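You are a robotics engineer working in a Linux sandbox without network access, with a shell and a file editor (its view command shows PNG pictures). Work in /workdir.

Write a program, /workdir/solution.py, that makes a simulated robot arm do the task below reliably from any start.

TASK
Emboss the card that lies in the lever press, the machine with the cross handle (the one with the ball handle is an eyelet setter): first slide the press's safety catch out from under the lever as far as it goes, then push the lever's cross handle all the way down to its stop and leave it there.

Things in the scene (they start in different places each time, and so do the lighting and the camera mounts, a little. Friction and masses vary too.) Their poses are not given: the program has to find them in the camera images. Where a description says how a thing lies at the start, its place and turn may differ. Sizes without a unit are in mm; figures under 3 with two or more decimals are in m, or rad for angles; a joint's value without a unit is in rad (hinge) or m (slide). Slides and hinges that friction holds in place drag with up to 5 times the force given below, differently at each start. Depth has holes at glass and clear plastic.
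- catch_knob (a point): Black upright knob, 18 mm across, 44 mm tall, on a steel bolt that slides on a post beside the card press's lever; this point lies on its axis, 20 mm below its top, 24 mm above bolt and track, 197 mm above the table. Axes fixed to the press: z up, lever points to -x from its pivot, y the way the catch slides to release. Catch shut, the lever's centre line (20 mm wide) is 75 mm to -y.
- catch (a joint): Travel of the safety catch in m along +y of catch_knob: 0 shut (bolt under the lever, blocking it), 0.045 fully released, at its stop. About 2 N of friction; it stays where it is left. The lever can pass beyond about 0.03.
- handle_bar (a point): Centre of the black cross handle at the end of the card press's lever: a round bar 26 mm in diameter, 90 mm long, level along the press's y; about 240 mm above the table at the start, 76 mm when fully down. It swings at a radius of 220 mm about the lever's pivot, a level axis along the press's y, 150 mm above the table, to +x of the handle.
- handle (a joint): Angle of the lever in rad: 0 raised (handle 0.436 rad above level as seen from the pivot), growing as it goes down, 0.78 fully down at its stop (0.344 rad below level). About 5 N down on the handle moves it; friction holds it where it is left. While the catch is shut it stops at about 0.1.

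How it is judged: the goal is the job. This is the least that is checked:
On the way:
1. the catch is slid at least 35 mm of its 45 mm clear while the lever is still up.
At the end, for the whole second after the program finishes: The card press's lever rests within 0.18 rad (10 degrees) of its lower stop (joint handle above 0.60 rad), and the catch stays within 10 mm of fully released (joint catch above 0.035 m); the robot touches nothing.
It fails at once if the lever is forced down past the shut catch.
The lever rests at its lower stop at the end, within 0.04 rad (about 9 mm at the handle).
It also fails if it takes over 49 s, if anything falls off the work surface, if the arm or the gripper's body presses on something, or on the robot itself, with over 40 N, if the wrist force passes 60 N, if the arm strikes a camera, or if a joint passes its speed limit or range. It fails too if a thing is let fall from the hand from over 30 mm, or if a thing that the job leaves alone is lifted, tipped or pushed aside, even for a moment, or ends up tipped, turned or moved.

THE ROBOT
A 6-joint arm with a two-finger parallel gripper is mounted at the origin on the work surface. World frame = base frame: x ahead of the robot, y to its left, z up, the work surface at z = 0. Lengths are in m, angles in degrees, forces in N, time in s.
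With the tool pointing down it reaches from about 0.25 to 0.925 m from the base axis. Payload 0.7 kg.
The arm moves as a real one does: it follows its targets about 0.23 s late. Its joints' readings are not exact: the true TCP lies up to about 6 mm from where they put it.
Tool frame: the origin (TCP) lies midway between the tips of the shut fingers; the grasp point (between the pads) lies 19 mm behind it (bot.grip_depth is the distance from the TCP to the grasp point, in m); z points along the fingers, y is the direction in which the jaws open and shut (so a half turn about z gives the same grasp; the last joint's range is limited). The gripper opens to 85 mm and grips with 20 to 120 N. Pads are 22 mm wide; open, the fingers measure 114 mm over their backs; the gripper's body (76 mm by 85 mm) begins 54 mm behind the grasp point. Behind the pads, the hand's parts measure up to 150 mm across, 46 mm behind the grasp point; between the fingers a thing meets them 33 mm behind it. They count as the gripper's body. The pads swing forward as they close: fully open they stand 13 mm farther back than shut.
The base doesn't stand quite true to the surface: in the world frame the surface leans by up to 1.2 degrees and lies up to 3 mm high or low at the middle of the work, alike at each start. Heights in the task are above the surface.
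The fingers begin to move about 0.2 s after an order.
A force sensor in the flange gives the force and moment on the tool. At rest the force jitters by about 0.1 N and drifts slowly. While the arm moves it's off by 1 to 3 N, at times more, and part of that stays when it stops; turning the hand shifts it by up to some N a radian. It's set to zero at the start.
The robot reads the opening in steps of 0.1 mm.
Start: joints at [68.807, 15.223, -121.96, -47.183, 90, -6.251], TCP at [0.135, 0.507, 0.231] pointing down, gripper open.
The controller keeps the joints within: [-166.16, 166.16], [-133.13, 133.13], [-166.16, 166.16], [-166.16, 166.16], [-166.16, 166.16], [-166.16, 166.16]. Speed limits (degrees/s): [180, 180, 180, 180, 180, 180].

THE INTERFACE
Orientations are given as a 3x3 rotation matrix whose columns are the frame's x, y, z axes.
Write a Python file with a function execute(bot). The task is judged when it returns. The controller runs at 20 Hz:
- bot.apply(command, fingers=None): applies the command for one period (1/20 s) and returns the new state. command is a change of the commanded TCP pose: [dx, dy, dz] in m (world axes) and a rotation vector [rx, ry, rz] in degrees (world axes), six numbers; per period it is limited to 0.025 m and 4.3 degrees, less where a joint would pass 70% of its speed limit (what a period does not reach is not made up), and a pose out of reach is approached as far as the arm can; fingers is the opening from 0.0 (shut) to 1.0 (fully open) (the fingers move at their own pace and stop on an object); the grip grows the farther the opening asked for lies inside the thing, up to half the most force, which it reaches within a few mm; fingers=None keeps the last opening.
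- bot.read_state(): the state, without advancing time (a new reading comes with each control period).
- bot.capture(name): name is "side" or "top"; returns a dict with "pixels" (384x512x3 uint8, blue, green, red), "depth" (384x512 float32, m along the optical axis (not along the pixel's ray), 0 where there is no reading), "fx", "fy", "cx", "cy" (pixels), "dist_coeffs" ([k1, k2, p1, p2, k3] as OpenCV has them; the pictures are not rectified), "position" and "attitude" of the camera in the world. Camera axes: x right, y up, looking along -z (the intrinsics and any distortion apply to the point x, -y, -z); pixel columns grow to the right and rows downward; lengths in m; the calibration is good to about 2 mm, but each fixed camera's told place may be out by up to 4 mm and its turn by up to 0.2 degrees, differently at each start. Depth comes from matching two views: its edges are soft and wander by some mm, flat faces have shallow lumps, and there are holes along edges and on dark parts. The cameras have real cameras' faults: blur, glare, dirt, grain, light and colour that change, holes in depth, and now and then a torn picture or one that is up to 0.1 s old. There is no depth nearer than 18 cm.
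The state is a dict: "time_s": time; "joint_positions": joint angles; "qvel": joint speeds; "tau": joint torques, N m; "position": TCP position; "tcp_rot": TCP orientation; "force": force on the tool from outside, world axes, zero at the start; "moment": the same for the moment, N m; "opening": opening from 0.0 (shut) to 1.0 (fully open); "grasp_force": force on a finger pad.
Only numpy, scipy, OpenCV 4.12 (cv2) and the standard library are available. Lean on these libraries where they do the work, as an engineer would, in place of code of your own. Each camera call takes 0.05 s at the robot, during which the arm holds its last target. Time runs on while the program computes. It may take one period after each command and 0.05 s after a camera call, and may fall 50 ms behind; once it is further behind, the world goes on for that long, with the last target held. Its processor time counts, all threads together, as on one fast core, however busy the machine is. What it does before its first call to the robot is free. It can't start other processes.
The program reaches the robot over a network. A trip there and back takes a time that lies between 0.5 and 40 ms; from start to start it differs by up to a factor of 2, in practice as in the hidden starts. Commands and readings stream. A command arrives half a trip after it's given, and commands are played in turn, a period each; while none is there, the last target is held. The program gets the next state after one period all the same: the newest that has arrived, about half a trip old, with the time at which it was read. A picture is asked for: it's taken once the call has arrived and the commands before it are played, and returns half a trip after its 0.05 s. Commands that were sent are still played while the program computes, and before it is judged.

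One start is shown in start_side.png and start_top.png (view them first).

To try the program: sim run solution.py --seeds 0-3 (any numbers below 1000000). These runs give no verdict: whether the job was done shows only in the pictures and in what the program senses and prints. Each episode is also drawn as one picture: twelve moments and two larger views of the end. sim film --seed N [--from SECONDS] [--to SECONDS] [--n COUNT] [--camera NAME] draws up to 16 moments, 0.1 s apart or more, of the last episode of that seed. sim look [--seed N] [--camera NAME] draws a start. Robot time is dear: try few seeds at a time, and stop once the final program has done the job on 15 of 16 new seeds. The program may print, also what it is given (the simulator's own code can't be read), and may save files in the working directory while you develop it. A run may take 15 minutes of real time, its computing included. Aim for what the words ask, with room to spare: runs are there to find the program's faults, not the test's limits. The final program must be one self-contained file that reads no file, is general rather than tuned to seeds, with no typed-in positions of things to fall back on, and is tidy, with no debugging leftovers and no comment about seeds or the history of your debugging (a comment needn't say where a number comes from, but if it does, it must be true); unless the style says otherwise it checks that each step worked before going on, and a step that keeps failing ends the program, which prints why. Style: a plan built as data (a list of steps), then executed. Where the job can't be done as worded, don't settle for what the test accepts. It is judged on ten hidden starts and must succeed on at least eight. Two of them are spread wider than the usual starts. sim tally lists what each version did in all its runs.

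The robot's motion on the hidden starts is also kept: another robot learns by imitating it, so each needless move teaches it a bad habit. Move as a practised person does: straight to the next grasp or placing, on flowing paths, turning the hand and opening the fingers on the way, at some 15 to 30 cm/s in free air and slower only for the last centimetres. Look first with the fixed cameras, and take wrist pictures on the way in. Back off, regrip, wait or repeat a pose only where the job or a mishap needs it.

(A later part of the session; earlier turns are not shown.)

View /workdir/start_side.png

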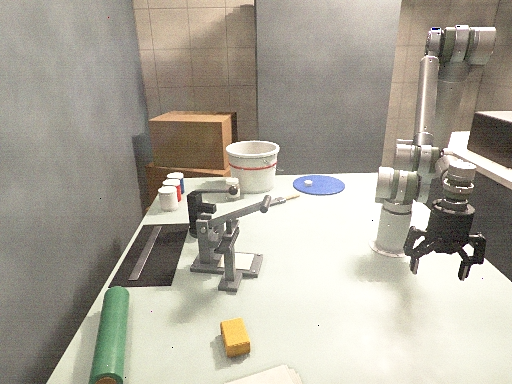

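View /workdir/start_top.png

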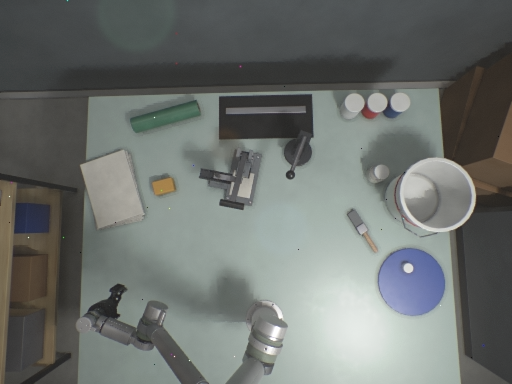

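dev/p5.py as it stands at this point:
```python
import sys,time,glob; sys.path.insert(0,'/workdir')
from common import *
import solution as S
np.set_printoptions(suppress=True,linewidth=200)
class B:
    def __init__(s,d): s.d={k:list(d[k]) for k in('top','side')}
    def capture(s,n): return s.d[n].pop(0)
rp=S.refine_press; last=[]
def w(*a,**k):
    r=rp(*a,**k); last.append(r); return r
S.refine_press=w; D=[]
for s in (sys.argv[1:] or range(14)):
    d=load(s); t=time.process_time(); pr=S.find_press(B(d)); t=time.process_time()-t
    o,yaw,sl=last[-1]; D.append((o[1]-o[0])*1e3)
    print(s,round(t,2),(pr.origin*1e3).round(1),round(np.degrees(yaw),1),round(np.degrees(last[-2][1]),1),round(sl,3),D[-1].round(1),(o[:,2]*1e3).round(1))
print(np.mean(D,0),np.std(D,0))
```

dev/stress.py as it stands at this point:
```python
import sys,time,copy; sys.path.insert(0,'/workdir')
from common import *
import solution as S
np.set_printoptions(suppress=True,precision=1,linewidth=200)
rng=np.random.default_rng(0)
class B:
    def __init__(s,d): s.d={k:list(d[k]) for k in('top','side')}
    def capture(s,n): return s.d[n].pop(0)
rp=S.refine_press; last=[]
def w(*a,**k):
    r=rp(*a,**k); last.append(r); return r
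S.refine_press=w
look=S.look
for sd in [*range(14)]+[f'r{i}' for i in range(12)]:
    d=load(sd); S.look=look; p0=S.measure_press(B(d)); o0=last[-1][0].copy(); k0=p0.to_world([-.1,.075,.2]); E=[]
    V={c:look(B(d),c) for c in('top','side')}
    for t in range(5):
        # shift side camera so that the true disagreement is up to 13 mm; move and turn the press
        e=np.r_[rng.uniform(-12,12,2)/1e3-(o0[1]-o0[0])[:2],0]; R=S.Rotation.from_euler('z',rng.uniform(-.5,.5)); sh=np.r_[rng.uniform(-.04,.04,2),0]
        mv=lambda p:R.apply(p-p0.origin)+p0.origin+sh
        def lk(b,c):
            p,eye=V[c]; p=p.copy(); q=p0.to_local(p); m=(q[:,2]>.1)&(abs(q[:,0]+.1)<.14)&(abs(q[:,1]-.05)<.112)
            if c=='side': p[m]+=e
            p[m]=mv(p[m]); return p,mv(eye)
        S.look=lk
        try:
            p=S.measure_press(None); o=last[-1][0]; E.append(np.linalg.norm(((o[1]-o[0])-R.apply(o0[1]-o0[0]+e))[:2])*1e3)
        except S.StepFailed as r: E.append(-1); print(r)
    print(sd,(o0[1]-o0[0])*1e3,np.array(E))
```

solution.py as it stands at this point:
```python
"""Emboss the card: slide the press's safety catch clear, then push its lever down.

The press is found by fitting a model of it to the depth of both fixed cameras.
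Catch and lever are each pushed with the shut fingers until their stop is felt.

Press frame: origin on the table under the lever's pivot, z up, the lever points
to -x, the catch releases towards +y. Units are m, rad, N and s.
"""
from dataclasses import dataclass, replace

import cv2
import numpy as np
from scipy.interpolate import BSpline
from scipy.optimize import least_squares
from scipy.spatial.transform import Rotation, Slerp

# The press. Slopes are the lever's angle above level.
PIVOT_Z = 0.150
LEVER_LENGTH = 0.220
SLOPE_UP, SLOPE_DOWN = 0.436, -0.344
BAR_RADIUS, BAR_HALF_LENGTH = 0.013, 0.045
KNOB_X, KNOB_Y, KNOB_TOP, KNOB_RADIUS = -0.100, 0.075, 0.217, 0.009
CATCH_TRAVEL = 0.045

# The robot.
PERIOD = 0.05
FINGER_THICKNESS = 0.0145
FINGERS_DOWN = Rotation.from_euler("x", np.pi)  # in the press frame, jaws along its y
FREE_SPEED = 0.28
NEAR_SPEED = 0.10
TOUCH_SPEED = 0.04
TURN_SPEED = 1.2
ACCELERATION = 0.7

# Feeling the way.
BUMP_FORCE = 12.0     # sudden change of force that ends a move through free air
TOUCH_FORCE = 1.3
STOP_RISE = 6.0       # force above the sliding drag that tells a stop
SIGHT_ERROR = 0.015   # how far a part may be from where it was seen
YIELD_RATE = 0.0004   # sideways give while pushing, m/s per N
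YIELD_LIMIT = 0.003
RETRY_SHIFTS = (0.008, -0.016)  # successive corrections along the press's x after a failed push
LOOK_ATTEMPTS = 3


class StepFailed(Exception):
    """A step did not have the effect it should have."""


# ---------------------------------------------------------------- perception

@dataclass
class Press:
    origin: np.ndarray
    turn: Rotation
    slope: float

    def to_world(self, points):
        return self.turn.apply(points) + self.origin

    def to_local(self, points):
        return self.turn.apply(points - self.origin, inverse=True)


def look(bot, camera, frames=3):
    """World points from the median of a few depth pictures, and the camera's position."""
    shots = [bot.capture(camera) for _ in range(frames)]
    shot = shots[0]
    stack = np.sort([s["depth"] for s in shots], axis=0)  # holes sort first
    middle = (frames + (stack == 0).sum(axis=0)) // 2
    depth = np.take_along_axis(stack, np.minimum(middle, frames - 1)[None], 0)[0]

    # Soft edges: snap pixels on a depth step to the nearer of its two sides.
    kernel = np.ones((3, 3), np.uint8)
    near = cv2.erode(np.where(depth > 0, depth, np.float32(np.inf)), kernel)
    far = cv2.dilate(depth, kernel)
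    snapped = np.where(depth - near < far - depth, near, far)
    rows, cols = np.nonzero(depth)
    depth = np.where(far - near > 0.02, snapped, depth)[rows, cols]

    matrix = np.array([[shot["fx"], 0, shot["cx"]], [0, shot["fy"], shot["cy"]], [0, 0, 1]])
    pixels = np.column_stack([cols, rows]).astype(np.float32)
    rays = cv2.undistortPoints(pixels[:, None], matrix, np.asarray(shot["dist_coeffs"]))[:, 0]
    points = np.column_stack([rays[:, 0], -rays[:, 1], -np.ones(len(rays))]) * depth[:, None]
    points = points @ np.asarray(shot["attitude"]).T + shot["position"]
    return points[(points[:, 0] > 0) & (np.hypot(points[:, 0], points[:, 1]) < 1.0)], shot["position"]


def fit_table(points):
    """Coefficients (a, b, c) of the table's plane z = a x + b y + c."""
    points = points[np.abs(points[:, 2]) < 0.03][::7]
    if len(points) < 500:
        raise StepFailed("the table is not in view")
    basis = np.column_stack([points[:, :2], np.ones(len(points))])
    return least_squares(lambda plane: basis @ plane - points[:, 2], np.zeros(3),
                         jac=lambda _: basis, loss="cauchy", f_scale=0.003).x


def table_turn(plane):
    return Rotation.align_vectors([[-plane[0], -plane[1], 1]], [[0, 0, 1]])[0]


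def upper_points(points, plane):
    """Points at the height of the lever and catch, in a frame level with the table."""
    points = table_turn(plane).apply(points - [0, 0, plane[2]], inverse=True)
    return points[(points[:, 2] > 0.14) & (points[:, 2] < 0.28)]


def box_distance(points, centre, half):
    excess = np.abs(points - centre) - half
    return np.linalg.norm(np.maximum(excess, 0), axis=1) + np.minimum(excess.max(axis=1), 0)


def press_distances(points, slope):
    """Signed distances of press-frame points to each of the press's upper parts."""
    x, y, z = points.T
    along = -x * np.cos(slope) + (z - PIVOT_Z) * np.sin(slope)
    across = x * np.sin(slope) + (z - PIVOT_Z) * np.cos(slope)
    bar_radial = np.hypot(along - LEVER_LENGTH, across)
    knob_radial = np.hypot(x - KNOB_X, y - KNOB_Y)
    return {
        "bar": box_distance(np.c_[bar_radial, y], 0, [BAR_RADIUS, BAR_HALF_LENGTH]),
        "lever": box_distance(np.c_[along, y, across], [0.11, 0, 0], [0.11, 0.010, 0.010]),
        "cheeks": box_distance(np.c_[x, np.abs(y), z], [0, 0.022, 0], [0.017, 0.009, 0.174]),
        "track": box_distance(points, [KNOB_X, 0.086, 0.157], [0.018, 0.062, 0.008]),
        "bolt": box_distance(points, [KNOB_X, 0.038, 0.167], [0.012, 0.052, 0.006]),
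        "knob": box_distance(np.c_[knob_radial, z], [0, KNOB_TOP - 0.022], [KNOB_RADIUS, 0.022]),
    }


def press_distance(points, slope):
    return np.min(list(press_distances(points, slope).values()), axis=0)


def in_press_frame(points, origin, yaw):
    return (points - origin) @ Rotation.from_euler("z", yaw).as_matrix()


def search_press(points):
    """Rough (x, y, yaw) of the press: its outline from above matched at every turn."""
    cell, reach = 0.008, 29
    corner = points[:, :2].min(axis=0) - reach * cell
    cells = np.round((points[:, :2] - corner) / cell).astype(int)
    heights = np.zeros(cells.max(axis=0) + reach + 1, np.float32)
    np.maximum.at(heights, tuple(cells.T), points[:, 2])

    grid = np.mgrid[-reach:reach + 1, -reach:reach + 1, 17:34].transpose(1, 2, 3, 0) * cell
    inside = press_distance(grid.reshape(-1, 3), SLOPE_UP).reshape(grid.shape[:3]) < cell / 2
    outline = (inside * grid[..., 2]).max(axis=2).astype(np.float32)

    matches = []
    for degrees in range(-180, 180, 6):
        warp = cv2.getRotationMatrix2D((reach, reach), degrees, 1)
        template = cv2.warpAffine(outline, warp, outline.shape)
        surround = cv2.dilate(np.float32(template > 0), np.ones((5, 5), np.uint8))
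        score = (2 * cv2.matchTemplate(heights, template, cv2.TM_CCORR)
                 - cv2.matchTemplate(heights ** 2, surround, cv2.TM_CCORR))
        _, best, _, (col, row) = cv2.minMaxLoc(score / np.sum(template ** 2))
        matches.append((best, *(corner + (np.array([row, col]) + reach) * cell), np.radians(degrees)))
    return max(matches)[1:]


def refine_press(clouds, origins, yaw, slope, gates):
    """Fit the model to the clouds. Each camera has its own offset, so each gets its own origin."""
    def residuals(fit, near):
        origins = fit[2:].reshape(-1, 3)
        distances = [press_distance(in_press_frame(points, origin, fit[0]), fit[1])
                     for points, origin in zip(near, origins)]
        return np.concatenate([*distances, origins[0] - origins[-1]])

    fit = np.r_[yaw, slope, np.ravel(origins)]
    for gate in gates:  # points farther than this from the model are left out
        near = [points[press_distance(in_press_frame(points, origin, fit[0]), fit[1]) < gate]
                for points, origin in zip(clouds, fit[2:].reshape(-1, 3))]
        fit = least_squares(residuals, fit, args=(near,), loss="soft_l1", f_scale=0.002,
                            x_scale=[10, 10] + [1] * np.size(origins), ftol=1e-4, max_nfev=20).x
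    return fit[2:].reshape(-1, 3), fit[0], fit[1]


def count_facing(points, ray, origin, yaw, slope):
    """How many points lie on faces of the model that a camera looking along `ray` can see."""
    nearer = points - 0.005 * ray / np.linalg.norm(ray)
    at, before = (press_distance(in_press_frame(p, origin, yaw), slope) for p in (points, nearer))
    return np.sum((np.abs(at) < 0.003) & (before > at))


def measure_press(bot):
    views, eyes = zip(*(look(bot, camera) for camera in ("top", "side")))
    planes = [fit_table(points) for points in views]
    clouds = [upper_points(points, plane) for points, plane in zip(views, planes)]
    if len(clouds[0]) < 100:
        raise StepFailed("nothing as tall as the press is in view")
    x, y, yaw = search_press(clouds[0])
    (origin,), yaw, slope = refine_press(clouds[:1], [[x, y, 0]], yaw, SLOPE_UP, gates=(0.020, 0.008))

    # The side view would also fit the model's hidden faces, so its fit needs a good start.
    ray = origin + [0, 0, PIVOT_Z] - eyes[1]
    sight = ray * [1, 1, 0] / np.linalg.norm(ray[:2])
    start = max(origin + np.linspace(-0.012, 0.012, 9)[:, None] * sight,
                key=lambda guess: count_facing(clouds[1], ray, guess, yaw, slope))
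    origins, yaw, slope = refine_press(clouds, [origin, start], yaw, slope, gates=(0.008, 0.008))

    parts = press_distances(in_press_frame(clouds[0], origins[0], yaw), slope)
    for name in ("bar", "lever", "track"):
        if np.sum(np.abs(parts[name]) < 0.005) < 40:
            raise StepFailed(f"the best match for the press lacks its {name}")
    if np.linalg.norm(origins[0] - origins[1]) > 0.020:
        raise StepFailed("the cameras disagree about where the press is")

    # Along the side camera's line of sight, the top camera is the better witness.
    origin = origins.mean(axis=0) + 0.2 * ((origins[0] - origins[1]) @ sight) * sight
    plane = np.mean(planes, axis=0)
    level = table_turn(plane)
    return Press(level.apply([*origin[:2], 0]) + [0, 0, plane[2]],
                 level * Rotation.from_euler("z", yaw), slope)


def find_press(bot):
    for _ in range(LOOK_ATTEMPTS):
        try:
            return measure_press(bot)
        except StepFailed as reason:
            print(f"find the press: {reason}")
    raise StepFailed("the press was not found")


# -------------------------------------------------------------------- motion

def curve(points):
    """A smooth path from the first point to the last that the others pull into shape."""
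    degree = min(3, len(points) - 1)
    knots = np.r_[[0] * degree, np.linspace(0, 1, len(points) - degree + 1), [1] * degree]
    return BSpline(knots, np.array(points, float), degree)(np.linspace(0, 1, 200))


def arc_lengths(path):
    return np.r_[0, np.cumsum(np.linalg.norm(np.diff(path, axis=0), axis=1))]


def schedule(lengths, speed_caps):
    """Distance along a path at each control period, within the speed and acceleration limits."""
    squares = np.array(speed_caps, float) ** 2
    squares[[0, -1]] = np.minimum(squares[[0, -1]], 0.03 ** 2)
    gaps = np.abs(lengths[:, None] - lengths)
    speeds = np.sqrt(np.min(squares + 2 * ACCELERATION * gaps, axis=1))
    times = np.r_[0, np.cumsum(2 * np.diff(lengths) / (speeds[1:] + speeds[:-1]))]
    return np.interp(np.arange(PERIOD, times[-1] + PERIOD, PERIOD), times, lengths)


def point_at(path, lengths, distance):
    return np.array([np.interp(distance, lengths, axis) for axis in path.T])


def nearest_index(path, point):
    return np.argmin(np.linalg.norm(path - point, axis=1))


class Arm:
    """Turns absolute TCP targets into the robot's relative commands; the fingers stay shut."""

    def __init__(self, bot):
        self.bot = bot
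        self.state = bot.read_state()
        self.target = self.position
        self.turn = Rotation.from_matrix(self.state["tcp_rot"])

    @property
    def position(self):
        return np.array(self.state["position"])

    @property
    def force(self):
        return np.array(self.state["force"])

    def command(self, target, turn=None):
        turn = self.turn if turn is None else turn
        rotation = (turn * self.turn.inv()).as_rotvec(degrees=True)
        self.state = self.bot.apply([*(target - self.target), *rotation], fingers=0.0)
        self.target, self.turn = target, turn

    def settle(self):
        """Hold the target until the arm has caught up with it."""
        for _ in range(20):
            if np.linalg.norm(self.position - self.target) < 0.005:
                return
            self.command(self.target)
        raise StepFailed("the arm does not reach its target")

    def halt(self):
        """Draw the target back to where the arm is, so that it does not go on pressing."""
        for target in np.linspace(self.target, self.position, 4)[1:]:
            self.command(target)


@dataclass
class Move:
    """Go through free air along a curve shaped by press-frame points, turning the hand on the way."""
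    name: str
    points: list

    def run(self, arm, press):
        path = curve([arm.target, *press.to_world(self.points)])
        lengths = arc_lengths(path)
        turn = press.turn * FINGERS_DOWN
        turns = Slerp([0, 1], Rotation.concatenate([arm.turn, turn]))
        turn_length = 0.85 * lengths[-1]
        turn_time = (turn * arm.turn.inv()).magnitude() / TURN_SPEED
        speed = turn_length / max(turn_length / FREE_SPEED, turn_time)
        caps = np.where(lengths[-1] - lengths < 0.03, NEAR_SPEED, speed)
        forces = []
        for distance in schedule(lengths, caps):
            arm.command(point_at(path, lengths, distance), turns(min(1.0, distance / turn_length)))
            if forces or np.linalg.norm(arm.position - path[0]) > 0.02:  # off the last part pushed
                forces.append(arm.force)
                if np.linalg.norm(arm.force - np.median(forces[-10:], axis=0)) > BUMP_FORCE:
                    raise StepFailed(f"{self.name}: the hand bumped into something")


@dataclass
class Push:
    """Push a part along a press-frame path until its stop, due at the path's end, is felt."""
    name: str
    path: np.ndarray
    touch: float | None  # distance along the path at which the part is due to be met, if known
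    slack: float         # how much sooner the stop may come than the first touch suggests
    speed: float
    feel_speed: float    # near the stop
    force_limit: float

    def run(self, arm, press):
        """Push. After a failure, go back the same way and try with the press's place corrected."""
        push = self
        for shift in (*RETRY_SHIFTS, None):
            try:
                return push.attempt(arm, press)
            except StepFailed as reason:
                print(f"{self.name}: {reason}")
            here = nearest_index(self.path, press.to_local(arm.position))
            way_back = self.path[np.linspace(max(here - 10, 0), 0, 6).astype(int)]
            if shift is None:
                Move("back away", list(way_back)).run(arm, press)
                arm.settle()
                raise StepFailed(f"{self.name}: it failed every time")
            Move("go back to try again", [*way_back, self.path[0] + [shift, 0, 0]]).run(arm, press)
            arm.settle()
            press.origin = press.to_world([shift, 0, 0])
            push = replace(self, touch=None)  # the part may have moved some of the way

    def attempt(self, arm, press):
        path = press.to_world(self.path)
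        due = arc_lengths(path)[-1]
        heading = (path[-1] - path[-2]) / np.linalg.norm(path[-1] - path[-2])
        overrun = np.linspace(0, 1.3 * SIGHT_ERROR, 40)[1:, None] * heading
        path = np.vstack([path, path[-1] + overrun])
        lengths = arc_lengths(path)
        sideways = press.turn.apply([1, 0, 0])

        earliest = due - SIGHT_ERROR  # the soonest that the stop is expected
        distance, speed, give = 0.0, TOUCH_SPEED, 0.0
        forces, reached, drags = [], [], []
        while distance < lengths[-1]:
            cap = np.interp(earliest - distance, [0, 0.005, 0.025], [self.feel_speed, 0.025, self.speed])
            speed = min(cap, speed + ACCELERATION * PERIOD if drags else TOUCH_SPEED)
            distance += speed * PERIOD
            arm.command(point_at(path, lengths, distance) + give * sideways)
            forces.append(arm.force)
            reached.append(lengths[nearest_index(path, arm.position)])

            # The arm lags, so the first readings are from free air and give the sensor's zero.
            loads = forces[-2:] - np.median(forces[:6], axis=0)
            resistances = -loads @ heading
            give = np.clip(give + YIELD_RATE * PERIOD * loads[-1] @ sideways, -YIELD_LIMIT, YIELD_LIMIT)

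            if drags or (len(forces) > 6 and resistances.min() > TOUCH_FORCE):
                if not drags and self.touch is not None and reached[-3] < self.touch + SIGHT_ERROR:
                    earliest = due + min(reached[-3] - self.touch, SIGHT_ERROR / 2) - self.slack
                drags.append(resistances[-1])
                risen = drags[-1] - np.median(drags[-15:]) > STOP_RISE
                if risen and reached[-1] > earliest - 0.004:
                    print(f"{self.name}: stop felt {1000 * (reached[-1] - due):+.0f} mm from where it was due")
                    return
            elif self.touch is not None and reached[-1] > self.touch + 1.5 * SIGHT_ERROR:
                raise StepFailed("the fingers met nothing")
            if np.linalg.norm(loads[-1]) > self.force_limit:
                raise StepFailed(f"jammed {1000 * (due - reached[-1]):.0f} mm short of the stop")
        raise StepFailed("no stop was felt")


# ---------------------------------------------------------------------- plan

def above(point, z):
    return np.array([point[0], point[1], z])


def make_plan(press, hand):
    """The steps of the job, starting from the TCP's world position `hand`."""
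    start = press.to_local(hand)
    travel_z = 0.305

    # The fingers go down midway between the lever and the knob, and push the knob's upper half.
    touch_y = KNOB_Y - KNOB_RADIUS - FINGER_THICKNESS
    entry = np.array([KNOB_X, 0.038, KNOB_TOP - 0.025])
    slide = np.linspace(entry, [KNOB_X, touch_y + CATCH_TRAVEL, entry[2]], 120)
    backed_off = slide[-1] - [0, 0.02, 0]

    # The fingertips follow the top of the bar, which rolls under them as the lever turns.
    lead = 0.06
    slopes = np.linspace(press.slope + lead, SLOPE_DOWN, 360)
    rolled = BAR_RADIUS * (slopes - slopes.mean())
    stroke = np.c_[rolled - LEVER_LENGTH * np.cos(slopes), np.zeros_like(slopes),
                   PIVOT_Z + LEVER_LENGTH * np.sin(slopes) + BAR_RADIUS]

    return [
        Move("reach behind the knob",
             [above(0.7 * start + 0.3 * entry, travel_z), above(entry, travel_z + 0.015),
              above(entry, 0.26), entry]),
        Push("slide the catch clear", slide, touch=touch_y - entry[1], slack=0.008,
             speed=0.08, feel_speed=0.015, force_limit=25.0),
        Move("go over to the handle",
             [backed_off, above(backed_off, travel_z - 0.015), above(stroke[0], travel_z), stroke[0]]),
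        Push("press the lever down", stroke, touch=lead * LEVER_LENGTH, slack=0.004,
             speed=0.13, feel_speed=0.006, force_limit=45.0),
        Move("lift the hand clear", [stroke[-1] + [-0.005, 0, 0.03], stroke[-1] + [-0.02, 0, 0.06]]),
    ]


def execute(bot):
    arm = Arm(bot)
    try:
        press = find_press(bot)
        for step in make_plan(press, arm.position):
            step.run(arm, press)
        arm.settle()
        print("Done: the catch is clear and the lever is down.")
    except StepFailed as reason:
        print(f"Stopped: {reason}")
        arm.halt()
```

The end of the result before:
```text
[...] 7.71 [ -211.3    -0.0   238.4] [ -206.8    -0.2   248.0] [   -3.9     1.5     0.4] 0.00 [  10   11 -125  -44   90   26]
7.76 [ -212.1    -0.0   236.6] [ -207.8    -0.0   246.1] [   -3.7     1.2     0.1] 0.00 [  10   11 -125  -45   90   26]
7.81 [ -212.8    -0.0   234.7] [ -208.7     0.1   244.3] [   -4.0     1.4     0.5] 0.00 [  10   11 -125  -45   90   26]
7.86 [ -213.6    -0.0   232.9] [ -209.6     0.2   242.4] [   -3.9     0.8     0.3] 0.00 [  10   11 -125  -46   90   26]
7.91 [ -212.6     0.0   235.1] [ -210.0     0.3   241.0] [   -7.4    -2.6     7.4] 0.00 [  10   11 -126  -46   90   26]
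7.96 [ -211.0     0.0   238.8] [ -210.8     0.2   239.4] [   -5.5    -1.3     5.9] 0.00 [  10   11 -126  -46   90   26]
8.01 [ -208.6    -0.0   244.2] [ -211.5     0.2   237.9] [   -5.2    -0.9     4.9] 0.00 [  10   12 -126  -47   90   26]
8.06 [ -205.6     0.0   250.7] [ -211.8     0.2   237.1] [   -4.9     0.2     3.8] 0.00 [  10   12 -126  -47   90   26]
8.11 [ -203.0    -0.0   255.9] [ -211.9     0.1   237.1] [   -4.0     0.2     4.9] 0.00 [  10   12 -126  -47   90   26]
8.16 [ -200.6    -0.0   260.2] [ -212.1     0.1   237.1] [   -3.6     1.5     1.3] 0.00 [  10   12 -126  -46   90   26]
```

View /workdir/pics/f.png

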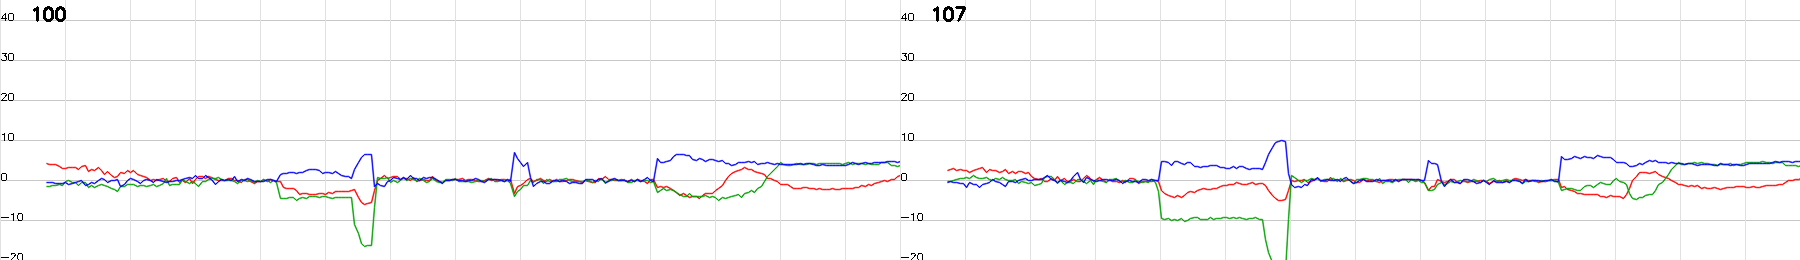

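```bash
cd /workdir; python - <<'E'
s=open('solution.py').read()
a=s.index("def refine_press"); b=s.index("def measure_press")
s=s[:a]+'''def seen_distance(points, ray, origin, yaw, slope):
    """Signed distance to the model and the shadow it casts along `ray`, so hidden faces do not fit."""
    probes = np.vstack([points - back * ray for back in (0, 0.008, 0.016)])
    return press_distance(in_press_frame(probes, origin, yaw), slope).reshape(3, -1).min(axis=0)


def refine_press(clouds, rays, origin, yaw, slope):
    """Fit the model to the clouds. Each camera has its own offset, so each gets its own origin."""
    def residuals(fit, near):
        origins = fit[2:].reshape(-1, 3)
        distances = [seen_distance(*view, *fit[:2]) for view in zip(near, rays, origins)]
        return np.concatenate([*distances, origins[0] - origins[-1]])

    fit = np.r_[yaw, slope, np.tile(origin, len(clouds))]
    for gate in (0.020, 0.008):  # points farther than this from the model are left out
        near = [points[press_distance(in_press_frame(points, origin, fit[0]), fit[1]) < gate]
                for points, origin in zip(clouds, fit[2:].reshape(-1, 3))]
        fit = least_squares(residuals, fit, args=(near,), loss="soft_l1", f_scale=0.002,
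                            x_scale=[10, 10] + [1] * (len(fit) - 2), ftol=1e-4, max_nfev=20).x
    return fit[2:].reshape(-1, 3), fit[0], fit[1]


'''+s[b:]
a=s.index("    (origin,), yaw, slope = refine"); b=s.index("    parts = press_distances(")
s=s[:a]+'''    rays = [x, y, PIVOT_Z] - np.array(eyes)
    rays /= np.linalg.norm(rays, axis=1, keepdims=True)
    (origin,), yaw, slope = refine_press(clouds[:1], rays, [x, y, 0], yaw, (SLOPE_UP + SLOPE_BLOCKED) / 2)
    origins, yaw, slope = refine_press(clouds, rays, origin, yaw, slope)

'''+s[b:]
s=s.replace("SLOPE_UP, SLOPE_DOWN = 0.436, -0.344","SLOPE_UP, SLOPE_BLOCKED, SLOPE_DOWN = 0.436, 0.336, -0.344  # blocked: resting on the shut catch")
s=s.replace('''    if np.linalg.norm(origins[0] - origins[1]) > 0.020:''','''    if not SLOPE_BLOCKED - 0.03 < slope < SLOPE_UP + 0.03:
        raise StepFailed("the lever is not seen in its raised position")
    if np.linalg.norm(origins[0] - origins[1]) > 0.020:''')
s=s.replace("0.2 * ((origins[0] - origins[1]) @ sight) * sight","0.2 * ((origins[0] - origins[1]) @ rays[1]) * rays[1]")
open('solution.py','w').write(s)
E
cd dev; sed -i "s/for i in range(12)\]:/for i in [*range(14),100,107]]:/; s/range(5):/range(8):/; s/E=\[\]/E=[]; s0=last[-1][2]/; s/\[:2\])\*1e3)/[:2])*1e3+abs(p.slope-s0)*220)/; s/print(sd,/print(sd,round(s0,3),/" stress.py; export OMP_NUM_THREADS=1 OPENBLAS_NUM_THREADS=1; python stress.py;  python p5.py;  python p5.py r100 r107; python endv.py 0 1 2 3 4 5 6 7 8 9 100 107
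```

View /workdir/pics/e.png

```text
0 0.432 [-0.2 -1.3  1.1] [0.4 0.2 0.3 0.2 0.3 0.4 0.3 0.4]
1 0.411 [ 4.8 -5.8 -0. ] [0.4 0.5 1.2 0.7 1.2 1.4 0.3 1.5]
2 0.405 [ 1.2  4.2 -1.3] [0.1 1.  1.3 1.  0.7 1.  0.5 1.3]
3 0.372 [ 1.5  5.3 -1.9] [ 0.7  1.1  0.3  0.5  0.3 15.   1.6  1.4]
4 0.376 [ 1.2 -3.7 -1.6] [0.1 0.1 0.4 0.4 0.6 0.3 0.1 0.3]
5 0.412 [ 1.6 -1.1  0.7] [0.4 1.3 1.3 0.4 1.  0.8 0.2 0.7]
6 0.428 [-1.1  7.6 -0.7] [0.5 0.7 0.7 0.9 0.6 0.8 0.7 0.2]
7 0.433 [ 1.7 -2.5  0.2] [0.6 0.5 0.2 0.8 1.4 0.6 0.5 0.5]
8 0.426 [ 0.4 -3.7  0.6] [0.4 0.3 0.1 0.2 0.3 0.2 0.3 0.4]
9 0.389 [-3.4 -0.1 -0.9] [0.3 0.4 0.2 0.2 0.7 0.3 0.2 0.5]
10 0.381 [ 6.   4.2 -0.7] [0.9 0.1 0.7 0.8 0.2 0.3 0.3 0.6]
11 0.423 [9.7 1.  0.8] [1.4 0.1 0.5 0.5 1.  1.3 0.3 0.5]
12 0.368 [ 4.7 -2.8 -2.6] [0.4 0.3 0.3 0.7 0.6 0.6 0.2 0.3]
13 0.389 [-5.6 -3.4 -0.9] [1.  0.4 1.  0.  0.2 0.6 0.4 0.7]
r0 0.433 [ 0.7 -1.5  0.8] [0.6 0.5 0.4 0.1 0.6 0.6 0.5 0.4]
r1 0.413 [ 4.2 -5.1  0.5] [0.4 0.6 1.  0.8 0.9 0.6 1.5 0.2]
r2 0.404 [-0.2  3.8 -0.9] [0.5 0.9 0.7 1.5 0.6 0.8 0.9 0.8]
r3 0.38 [ 2.6  5.2 -1.9] [0.2 0.2 0.3 0.3 0.4 0.7 0.6 0.4]
r4 0.38 [ 1.1 -3.5 -0.7] [0.3 0.2 0.2 0.2 0.1 0.2 0.2 0.1]
r5 0.417 [ 1.3 -0.7  0.8] [0.4 0.5 0.7 1.8 0.4 0.6 0.8 0.5]
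r6 0.429 [-0.5  6.9 -0.8] [0.8 0.4 1.3 0.9 0.7 0.9 0.8 0.3]
r7 0.43 [ 1.7 -1.8 -0.2] [0.5 0.5 0.7 0.5 0.2 0.5 0.6 0.8]
r8 0.427 [ 0.7 -3.5  0.6] [0.2 0.4 0.  0.1 0.5 0.2 0.4 0.1]
r9 0.392 [-2.9 -0.4 -0.6] [0.  0.4 0.1 0.1 1.1 0.  0.4 0.8]
r10 0.38 [ 6.1  3.8 -0.5] [0.3 0.3 0.1 0.9 0.7 0.8 0.1 0.1]
r11 0.424 [9.6 1.1 0.3] [0.2 0.9 0.4 1.4 1.5 1.5 1.1 0.4]
r12 0.365 [ 3.7 -2.4 -3. ] [0.8 0.2 0.4 0.2 0.3 0.3 0.2 0.5]
r13 0.393 [-5.  -3.9 -1. ] [0.5 0.5 0.7 0.6 1.2 0.2 0.5 0.1]
r100 0.371 [ 1.8  5.3 -0.1] [0.3 0.2 0.4 0.8 0.7 0.2 0.4 0.5]
r107 0.376 [ 3.4  6.3 -0.9] [0.4 0.6 0.2 0.9 0.5 0.5 0.7 0.8]
0 0.47 [599.7 220.2  -4.9] -4.5 -5.2 0.432 [-0.2 -1.3  1.1] [-2.5 -1.3]
1 0.43 [ 607.9 -231.6   -0.2] 25.1 26.1 0.411 [ 4.8 -5.8 -0. ] [-1.1 -1.1]
2 0.38 [670.3  35.4  -5.5] -39.2 -39.2 0.405 [ 1.2  4.2 -1.3] [-0.3 -1.6]
3 0.37 [ 615.5 -275.     2.2] 0.0 -0.3 0.372 [ 1.5  5.3 -1.9] [ 0.2 -1.7]
4 0.42 [641.7 246.  -11.6] 6.5 6.7 0.376 [ 1.2 -3.7 -1.6] [-0.2 -1.7]
5 0.37 [ 614.  -266.    -1.3] -20.3 -20.6 0.412 [ 1.6 -1.1  0.7] [-1.1 -0.4]
6 0.45 [652.6 175.   -4.1] -9.4 -9.3 0.428 [-1.1  7.6 -0.7] [-0.5 -1.2]
7 0.38 [ 623.8 -240.8   -2.8] -35.5 -35.1 0.433 [ 1.7 -2.5  0.2] [-1.3 -1.1]
8 0.46 [634.4 225.9  -2.9] 9.7 9.7 0.426 [ 0.4 -3.7  0.6] [-1.7 -1.1]
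9 0.42 [693.9 -52.1  -6.2] -0.7 -0.9 0.389 [-3.4 -0.1 -0.9] [-2.2 -3.1]
10 0.38 [625.4 117.6  -1.9] 4.0 4.3 0.381 [ 6.   4.2 -0.7] [-1.4 -2.1]
11 0.47 [613.2  91.3  -6.5] -36.2 -37.5 0.423 [9.7 1.  0.8] [-0.6  0.2]
12 0.38 [ 625.6 -254.5   -4. ] -4.3 -5.1 0.368 [ 4.7 -2.8 -2.6] [ 0.3 -2.4]
13 0.36 [665.  -75.   -2.9] 1.2 1.3 0.389 [-5.6 -3.4 -0.9] [-0.9 -1.9]
[ 1.61861608 -0.15271016 -0.52052946] [3.72637705 3.88646746 1.08343093]
r100 0.38 [663.7  83.1  -8.4] -14.1 -13.8 0.371 [ 1.8  5.3 -0.1] [-0.6 -0.7]
r107 0.51 [619.8 163.4  -6.4] -6.9 -7.2 0.376 [ 3.4  6.3 -0.9] [-0.4 -1.4]
[ 2.57639644  5.81198789 -0.50090636] [0.77805051 0.48131123 0.4444909 ]
0 yaw -4 | top knob y 75 -> 119 angle 0.771 | side knob y 79 -> 127 angle 0.774
1 yaw 25 | top knob y 79 -> 118 angle 0.781 | side knob y 82 -> 126 angle 0.815
2 yaw -39 | top knob y 76 -> 119 angle 0.776 | side knob y 80 -> 122 angle 0.782
3 yaw 0 | top knob y 72 -> 121 angle 0.777 | side knob y 76 -> 123 angle 0.767
4 yaw 7 | top knob y 76 -> 122 angle 0.756 | side knob y 84 -> 125 angle 0.773
5 yaw -20 | top knob y 78 -> 119 angle 0.781 | side knob y 79 -> 126 angle 0.787
6 yaw -9 | top knob y 75 -> 121 angle 0.768 | side knob y 84 -> 125 angle 0.775
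7 yaw -35 | top knob y 74 -> 119 angle 0.777 | side knob y 81 -> 122 angle 0.778
8 yaw 10 | top knob y 76 -> 120 angle 0.784 | side knob y 87 -> 125 angle 0.763
9 yaw -1 | top knob y 75 -> 123 angle 0.762 | side knob y 80 -> 123 angle 0.768
100 yaw -14 | top knob y 77 -> 117 angle 0.776 | side knob y 84 -> 123 angle 0.779
107 yaw -7 | top knob y 80 -> 123 angle 0.782 | side knob y 83 -> 125 angle 0.776
```

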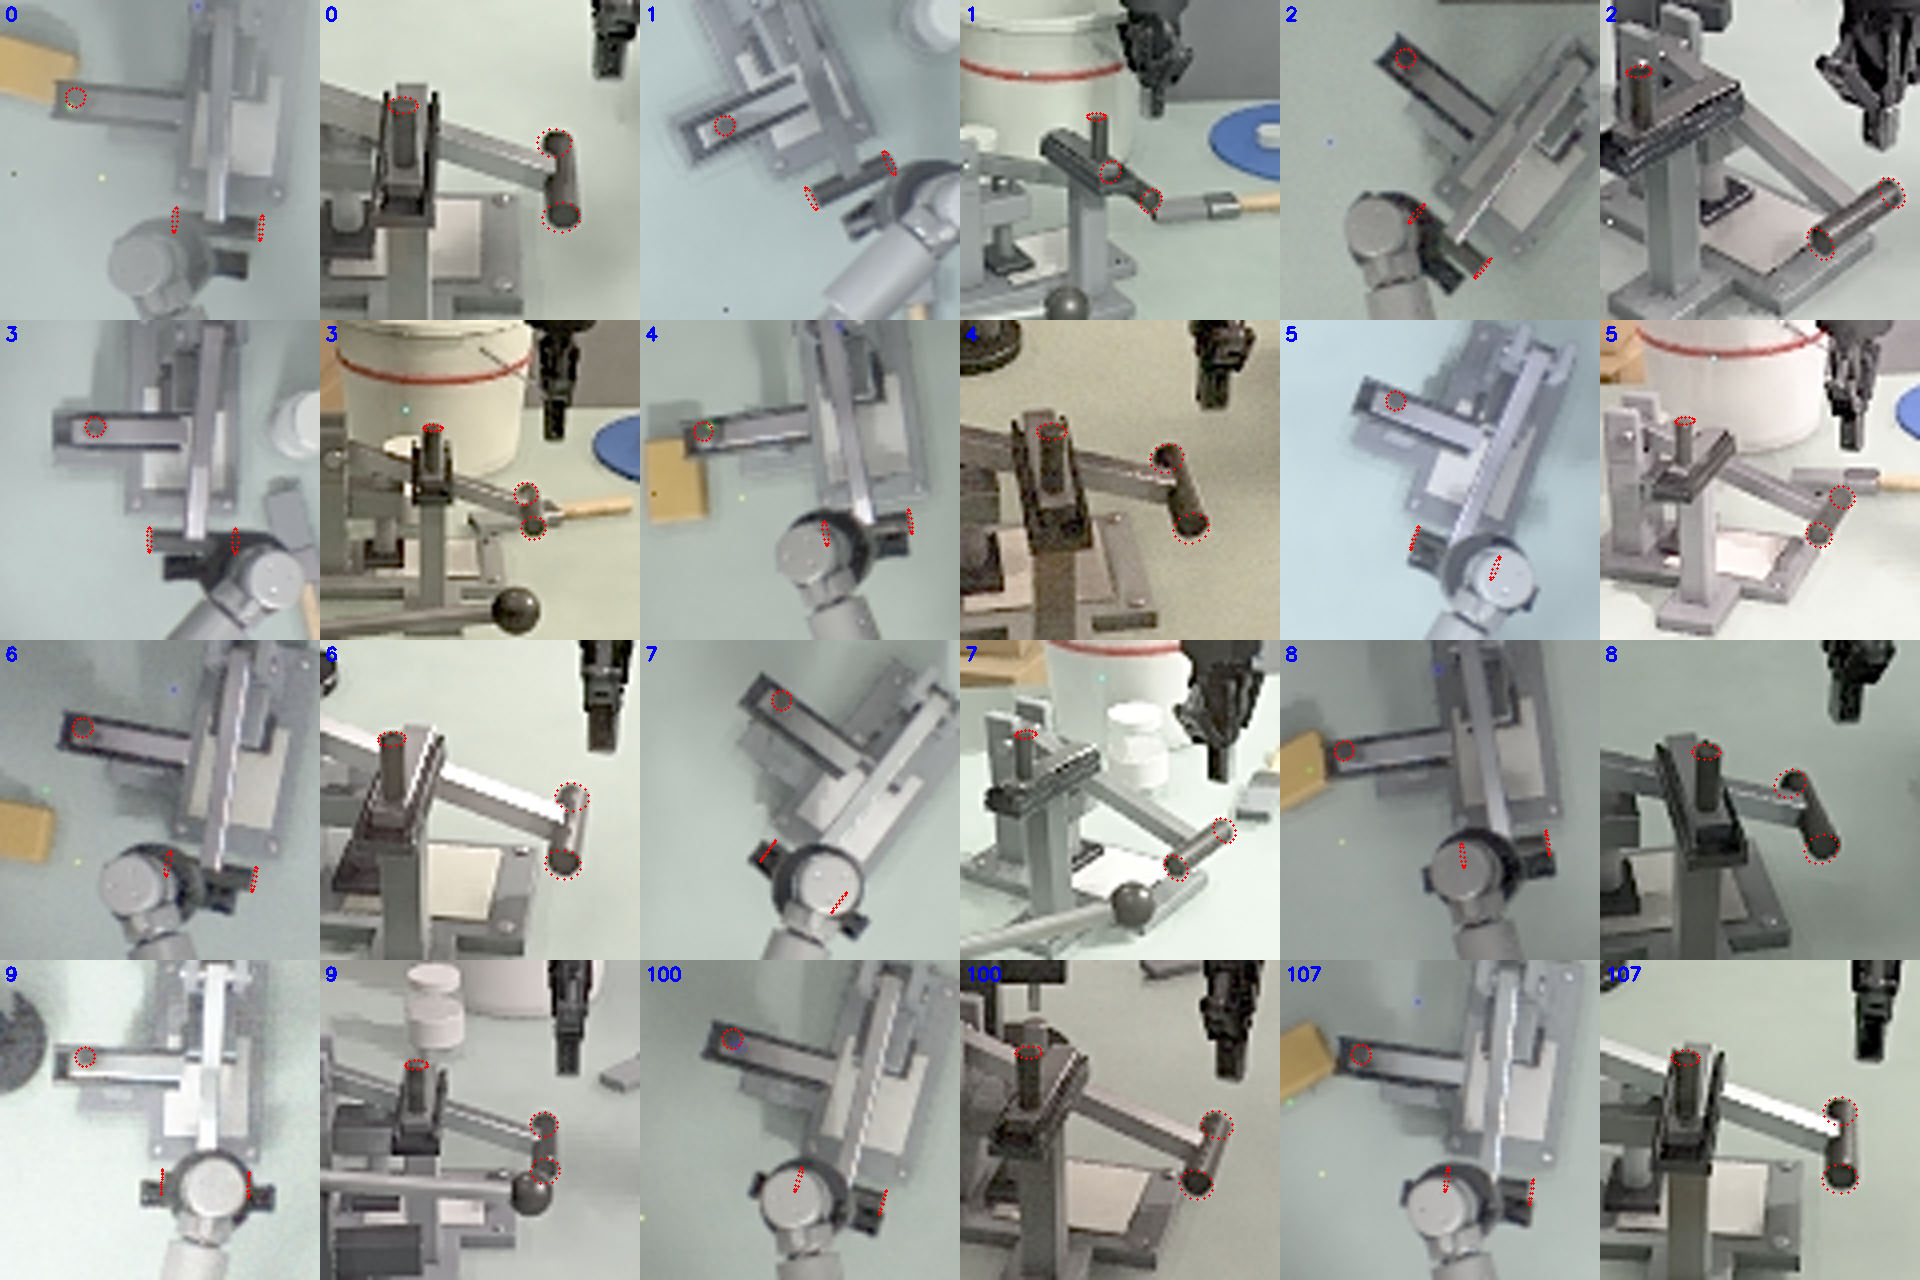

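```bash
cd /workdir; sim run solution.py --seeds 200-207 | grep -v drawn
```

```text
seed 200: ran (12.63 s, 0.71 s of it while the program computed)
  peaks (forces smoothed over 0.04 s; joint_speed as a share of its limit): {'wrist_N': 20.84, 'joint_speed': 0.2}
  printed:
    slide the catch clear: stop felt +3 mm from where it was due
    press the lever down: stop felt +5 mm from where it was due
    Done: the catch is clear and the lever is down.
seed 201: ran (12.7 s, 0.48 s of it while the program computed)
  peaks (forces smoothed over 0.04 s; joint_speed as a share of its limit): {'wrist_N': 21.29, 'joint_speed': 0.18}
  printed:
    slide the catch clear: stop felt -0 mm from where it was due
    press the lever down: stop felt +3 mm from where it was due
    Done: the catch is clear and the lever is down.
seed 202: ran (12.85 s, 0.46 s of it while the program computed)
  peaks (forces smoothed over 0.04 s; joint_speed as a share of its limit): {'wrist_N': 23.94, 'joint_speed': 0.19}
  printed:
    slide the catch clear: stop felt +0 mm from where it was due
    press the lever down: stop felt +5 mm from where it was due
    Done: the catch is clear and the lever is down.
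seed 203: ran (12.72 s, 0.4 s of it while the program computed)
  peaks (forces smoothed over 0.04 s; joint_speed as a share of its limit): {'wrist_N': 23.03, 'joint_speed': 0.18}
  printed:
    slide the catch clear: stop felt -2 mm from where it was due
    press the lever down: stop felt +6 mm from where it was due
    Done: the catch is clear and the lever is down.
seed 204: ran (12.63 s, 0.38 s of it while the program computed)
  peaks (forces smoothed over 0.04 s; joint_speed as a share of its limit): {'wrist_N': 22.53, 'joint_speed': 0.19}
  printed:
    slide the catch clear: stop felt +2 mm from where it was due
    press the lever down: stop felt +1 mm from where it was due
    Done: the catch is clear and the lever is down.
seed 205: ran (12.95 s, 0.4 s of it while the program computed)
  peaks (forces smoothed over 0.04 s; joint_speed as a share of its limit): {'wrist_N': 23.28, 'joint_speed': 0.19}
  printed:
    slide the catch clear: stop felt -0 mm from where it was due
    press the lever down: stop felt +4 mm from where it was due
    Done: the catch is clear and the lever is down.
seed 206: ran (12.47 s, 0.46 s of it while the program computed)
  peaks (forces smoothed over 0.04 s; joint_speed as a share of its limit): {'wrist_N': 22.52, 'joint_speed': 0.18}
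  printed:
    slide the catch clear: stop felt -0 mm from where it was due
    press the lever down: stop felt +3 mm from where it was due
    Done: the catch is clear and the lever is down.
seed 207: ran (12.53 s, 0.53 s of it while the program computed)
  peaks (forces smoothed over 0.04 s; joint_speed as a share of its limit): {'wrist_N': 29.48, 'joint_speed': 0.19}
  printed:
    slide the catch clear: stop felt +1 mm from where it was due
    press the lever down: stop felt +5 mm from where it was due
    Done: the catch is clear and the lever is down.
8 run
```

```bash
cd /workdir; sim run solution.py --seeds 208-215 | grep -v drawn; python - <<'E'
import cv2,glob,numpy as np
T=[]
for s in range(200,216):
    im=cv2.imread(sorted(glob.glob(f'pics/film_*_{s}.png'))[-1])
    t=np.hstack([im[800:990,170:430],im[865:1055,770:1010]]); t=cv2.resize(np.uint8((t/255)**.75*255),None,fx=1.3,fy=1.3,interpolation=cv2.INTER_CUBIC); cv2.putText(t,str(s),(5,20),0,.6,(0,0,255),2); T.append(t)
T+=[T[0]*0]*2
cv2.imwrite('pics/ends.png',np.vstack([np.hstack(T[i:i+3]) for i in range(0,18,3)]))
E
sim tally
```

View /workdir/pics/ends.png

```text
seed 208: ran (12.37 s, 0.47 s of it while the program computed)
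  peaks (forces smoothed over 0.04 s; joint_speed as a share of its limit): {'wrist_N': 22.29, 'joint_speed': 0.19}
  printed:
    slide the catch clear: stop felt +4 mm from where it was due
    press the lever down: stop felt -1 mm from where it was due
    Done: the catch is clear and the lever is down.
seed 209: ran (13.36 s, 0.4 s of it while the program computed)
  peaks (forces smoothed over 0.04 s; joint_speed as a share of its limit): {'wrist_N': 24.61, 'joint_speed': 0.2}
  printed:
    slide the catch clear: stop felt +8 mm from where it was due
    press the lever down: stop felt +5 mm from where it was due
    Done: the catch is clear and the lever is down.
seed 210: ran (14.19 s, 0.42 s of it while the program computed)
  peaks (forces smoothed over 0.04 s; joint_speed as a share of its limit): {'wrist_N': 20.04, 'joint_speed': 0.25}
  printed:
    slide the catch clear: stop felt +5 mm from where it was due
    press the lever down: stop felt +8 mm from where it was due
    Done: the catch is clear and the lever is down.
seed 211: ran (12.92 s, 0.5 s of it while the program computed)
  peaks (forces smoothed over 0.04 s; joint_speed as a share of its limit): {'wrist_N': 24.9, 'joint_speed': 0.19}
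  printed:
    slide the catch clear: stop felt +2 mm from where it was due
    press the lever down: stop felt +5 mm from where it was due
    Done: the catch is clear and the lever is down.
seed 212: ran (13.67 s, 0.34 s of it while the program computed)
  peaks (forces smoothed over 0.04 s; joint_speed as a share of its limit): {'wrist_N': 22.5, 'joint_speed': 0.23}
  printed:
    slide the catch clear: stop felt +3 mm from where it was due
    press the lever down: stop felt +1 mm from where it was due
    Done: the catch is clear and the lever is down.
seed 213: ran (13.17 s, 0.43 s of it while the program computed)
  peaks (forces smoothed over 0.04 s; joint_speed as a share of its limit): {'wrist_N': 19.96, 'joint_speed': 0.22}
  printed:
    slide the catch clear: stop felt +2 mm from where it was due
    press the lever down: stop felt +1 mm from where it was due
    Done: the catch is clear and the lever is down.
seed 214: ran (12.11 s, 0.42 s of it while the program computed)
  peaks (forces smoothed over 0.04 s; joint_speed as a share of its limit): {'wrist_N': 26.0, 'joint_speed': 0.21}
  printed:
    slide the catch clear: stop felt +0 mm from where it was due
    press the lever down: stop felt +3 mm from where it was due
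    Done: the catch is clear and the lever is down.
seed 215: ran (12.29 s, 0.54 s of it while the program computed)
  peaks (forces smoothed over 0.04 s; joint_speed as a share of its limit): {'wrist_N': 25.14, 'joint_speed': 0.19}
  printed:
    slide the catch clear: stop felt +0 mm from where it was due
    press the lever down: stop felt -2 mm from where it was due
    Done: the catch is clear and the lever is down.
8 run
versions 1-1: 2 runs
version 2, dev/grab.py: 12 runs, on seeds 2-13; peak wrist force 0 N, highest fall 0 mm, largest shift of a thing to be left alone 0 mm
version 3, dev/logged.py: 1 runs, on seeds 0; peak wrist force 32 N, highest fall 0 mm, largest shift of a thing to be left alone 0 mm
version 4, dev/logged.py: 6 runs, on seeds 1-6; peak wrist force 54 N, highest fall 0 mm, largest shift of a thing to be left alone 0 mm
version 5, dev/hand.py: 1 runs, on seeds 5; peak wrist force 1 N, highest fall 0 mm, largest shift of a thing to be left alone 0 mm
version 6, dev/logged.py: 6 runs, on seeds 6-11; peak wrist force 26 N, highest fall 0 mm, largest shift of a thing to be left alone 0 mm
version 7, dev/logged.py: 2 runs, on seeds 12-13; peak wrist force 24 N, highest fall 0 mm, largest shift of a thing to be left alone 0 mm
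version 8, dev/logged.py: 1 runs, on seeds 12; peak wrist force 24 N, highest fall 0 mm, largest shift of a thing to be left alone 0 mm
version 9, dev/logged.py: 1 runs, on seeds 13; peak wrist force 46 N, highest fall 0 mm, largest shift of a thing to be left alone 0 mm
version 10, dev/logged.py: 1 runs, on seeds 12; peak wrist force 19 N, highest fall 0 mm, largest shift of a thing to be left alone 0 mm
version 11, solution.py: 8 runs, on seeds 100-107; peak wrist force 27 N, highest fall 0 mm, largest shift of a thing to be left alone 0 mm
version 12, dev/logged.py: 2 runs, on seeds 100,107; peak wrist force 26 N, highest fall 0 mm, largest shift of a thing to be left alone 0 mm
version 13, solution.py as it stands: 16 runs, on seeds 200-215; peak wrist force 30 N, highest fall 0 mm, largest shift of a thing to be left alone 0 mm
```

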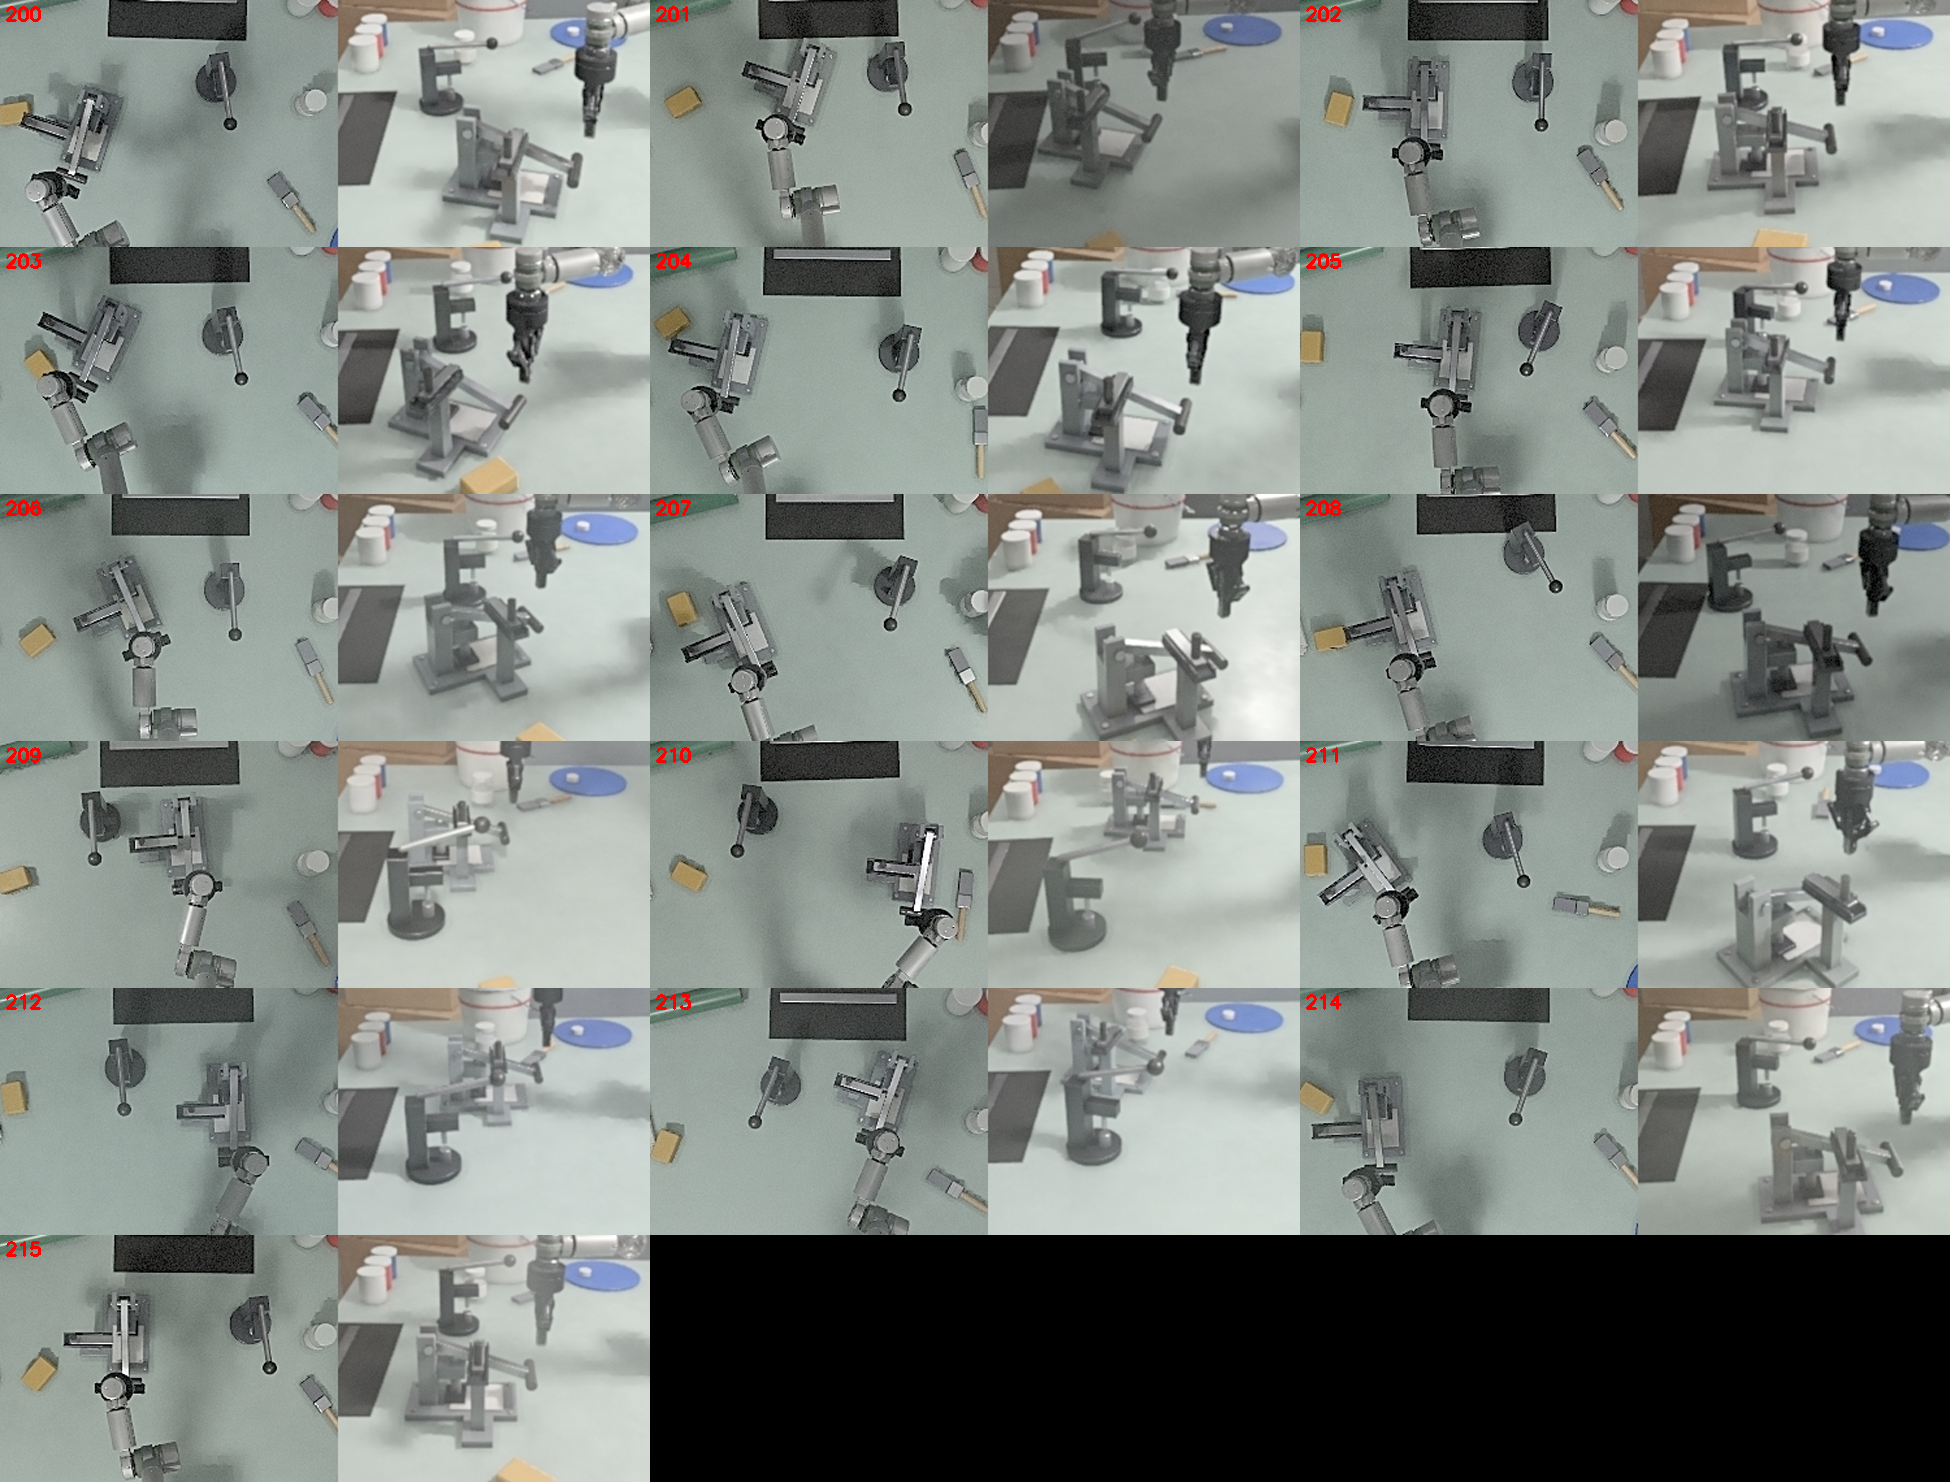

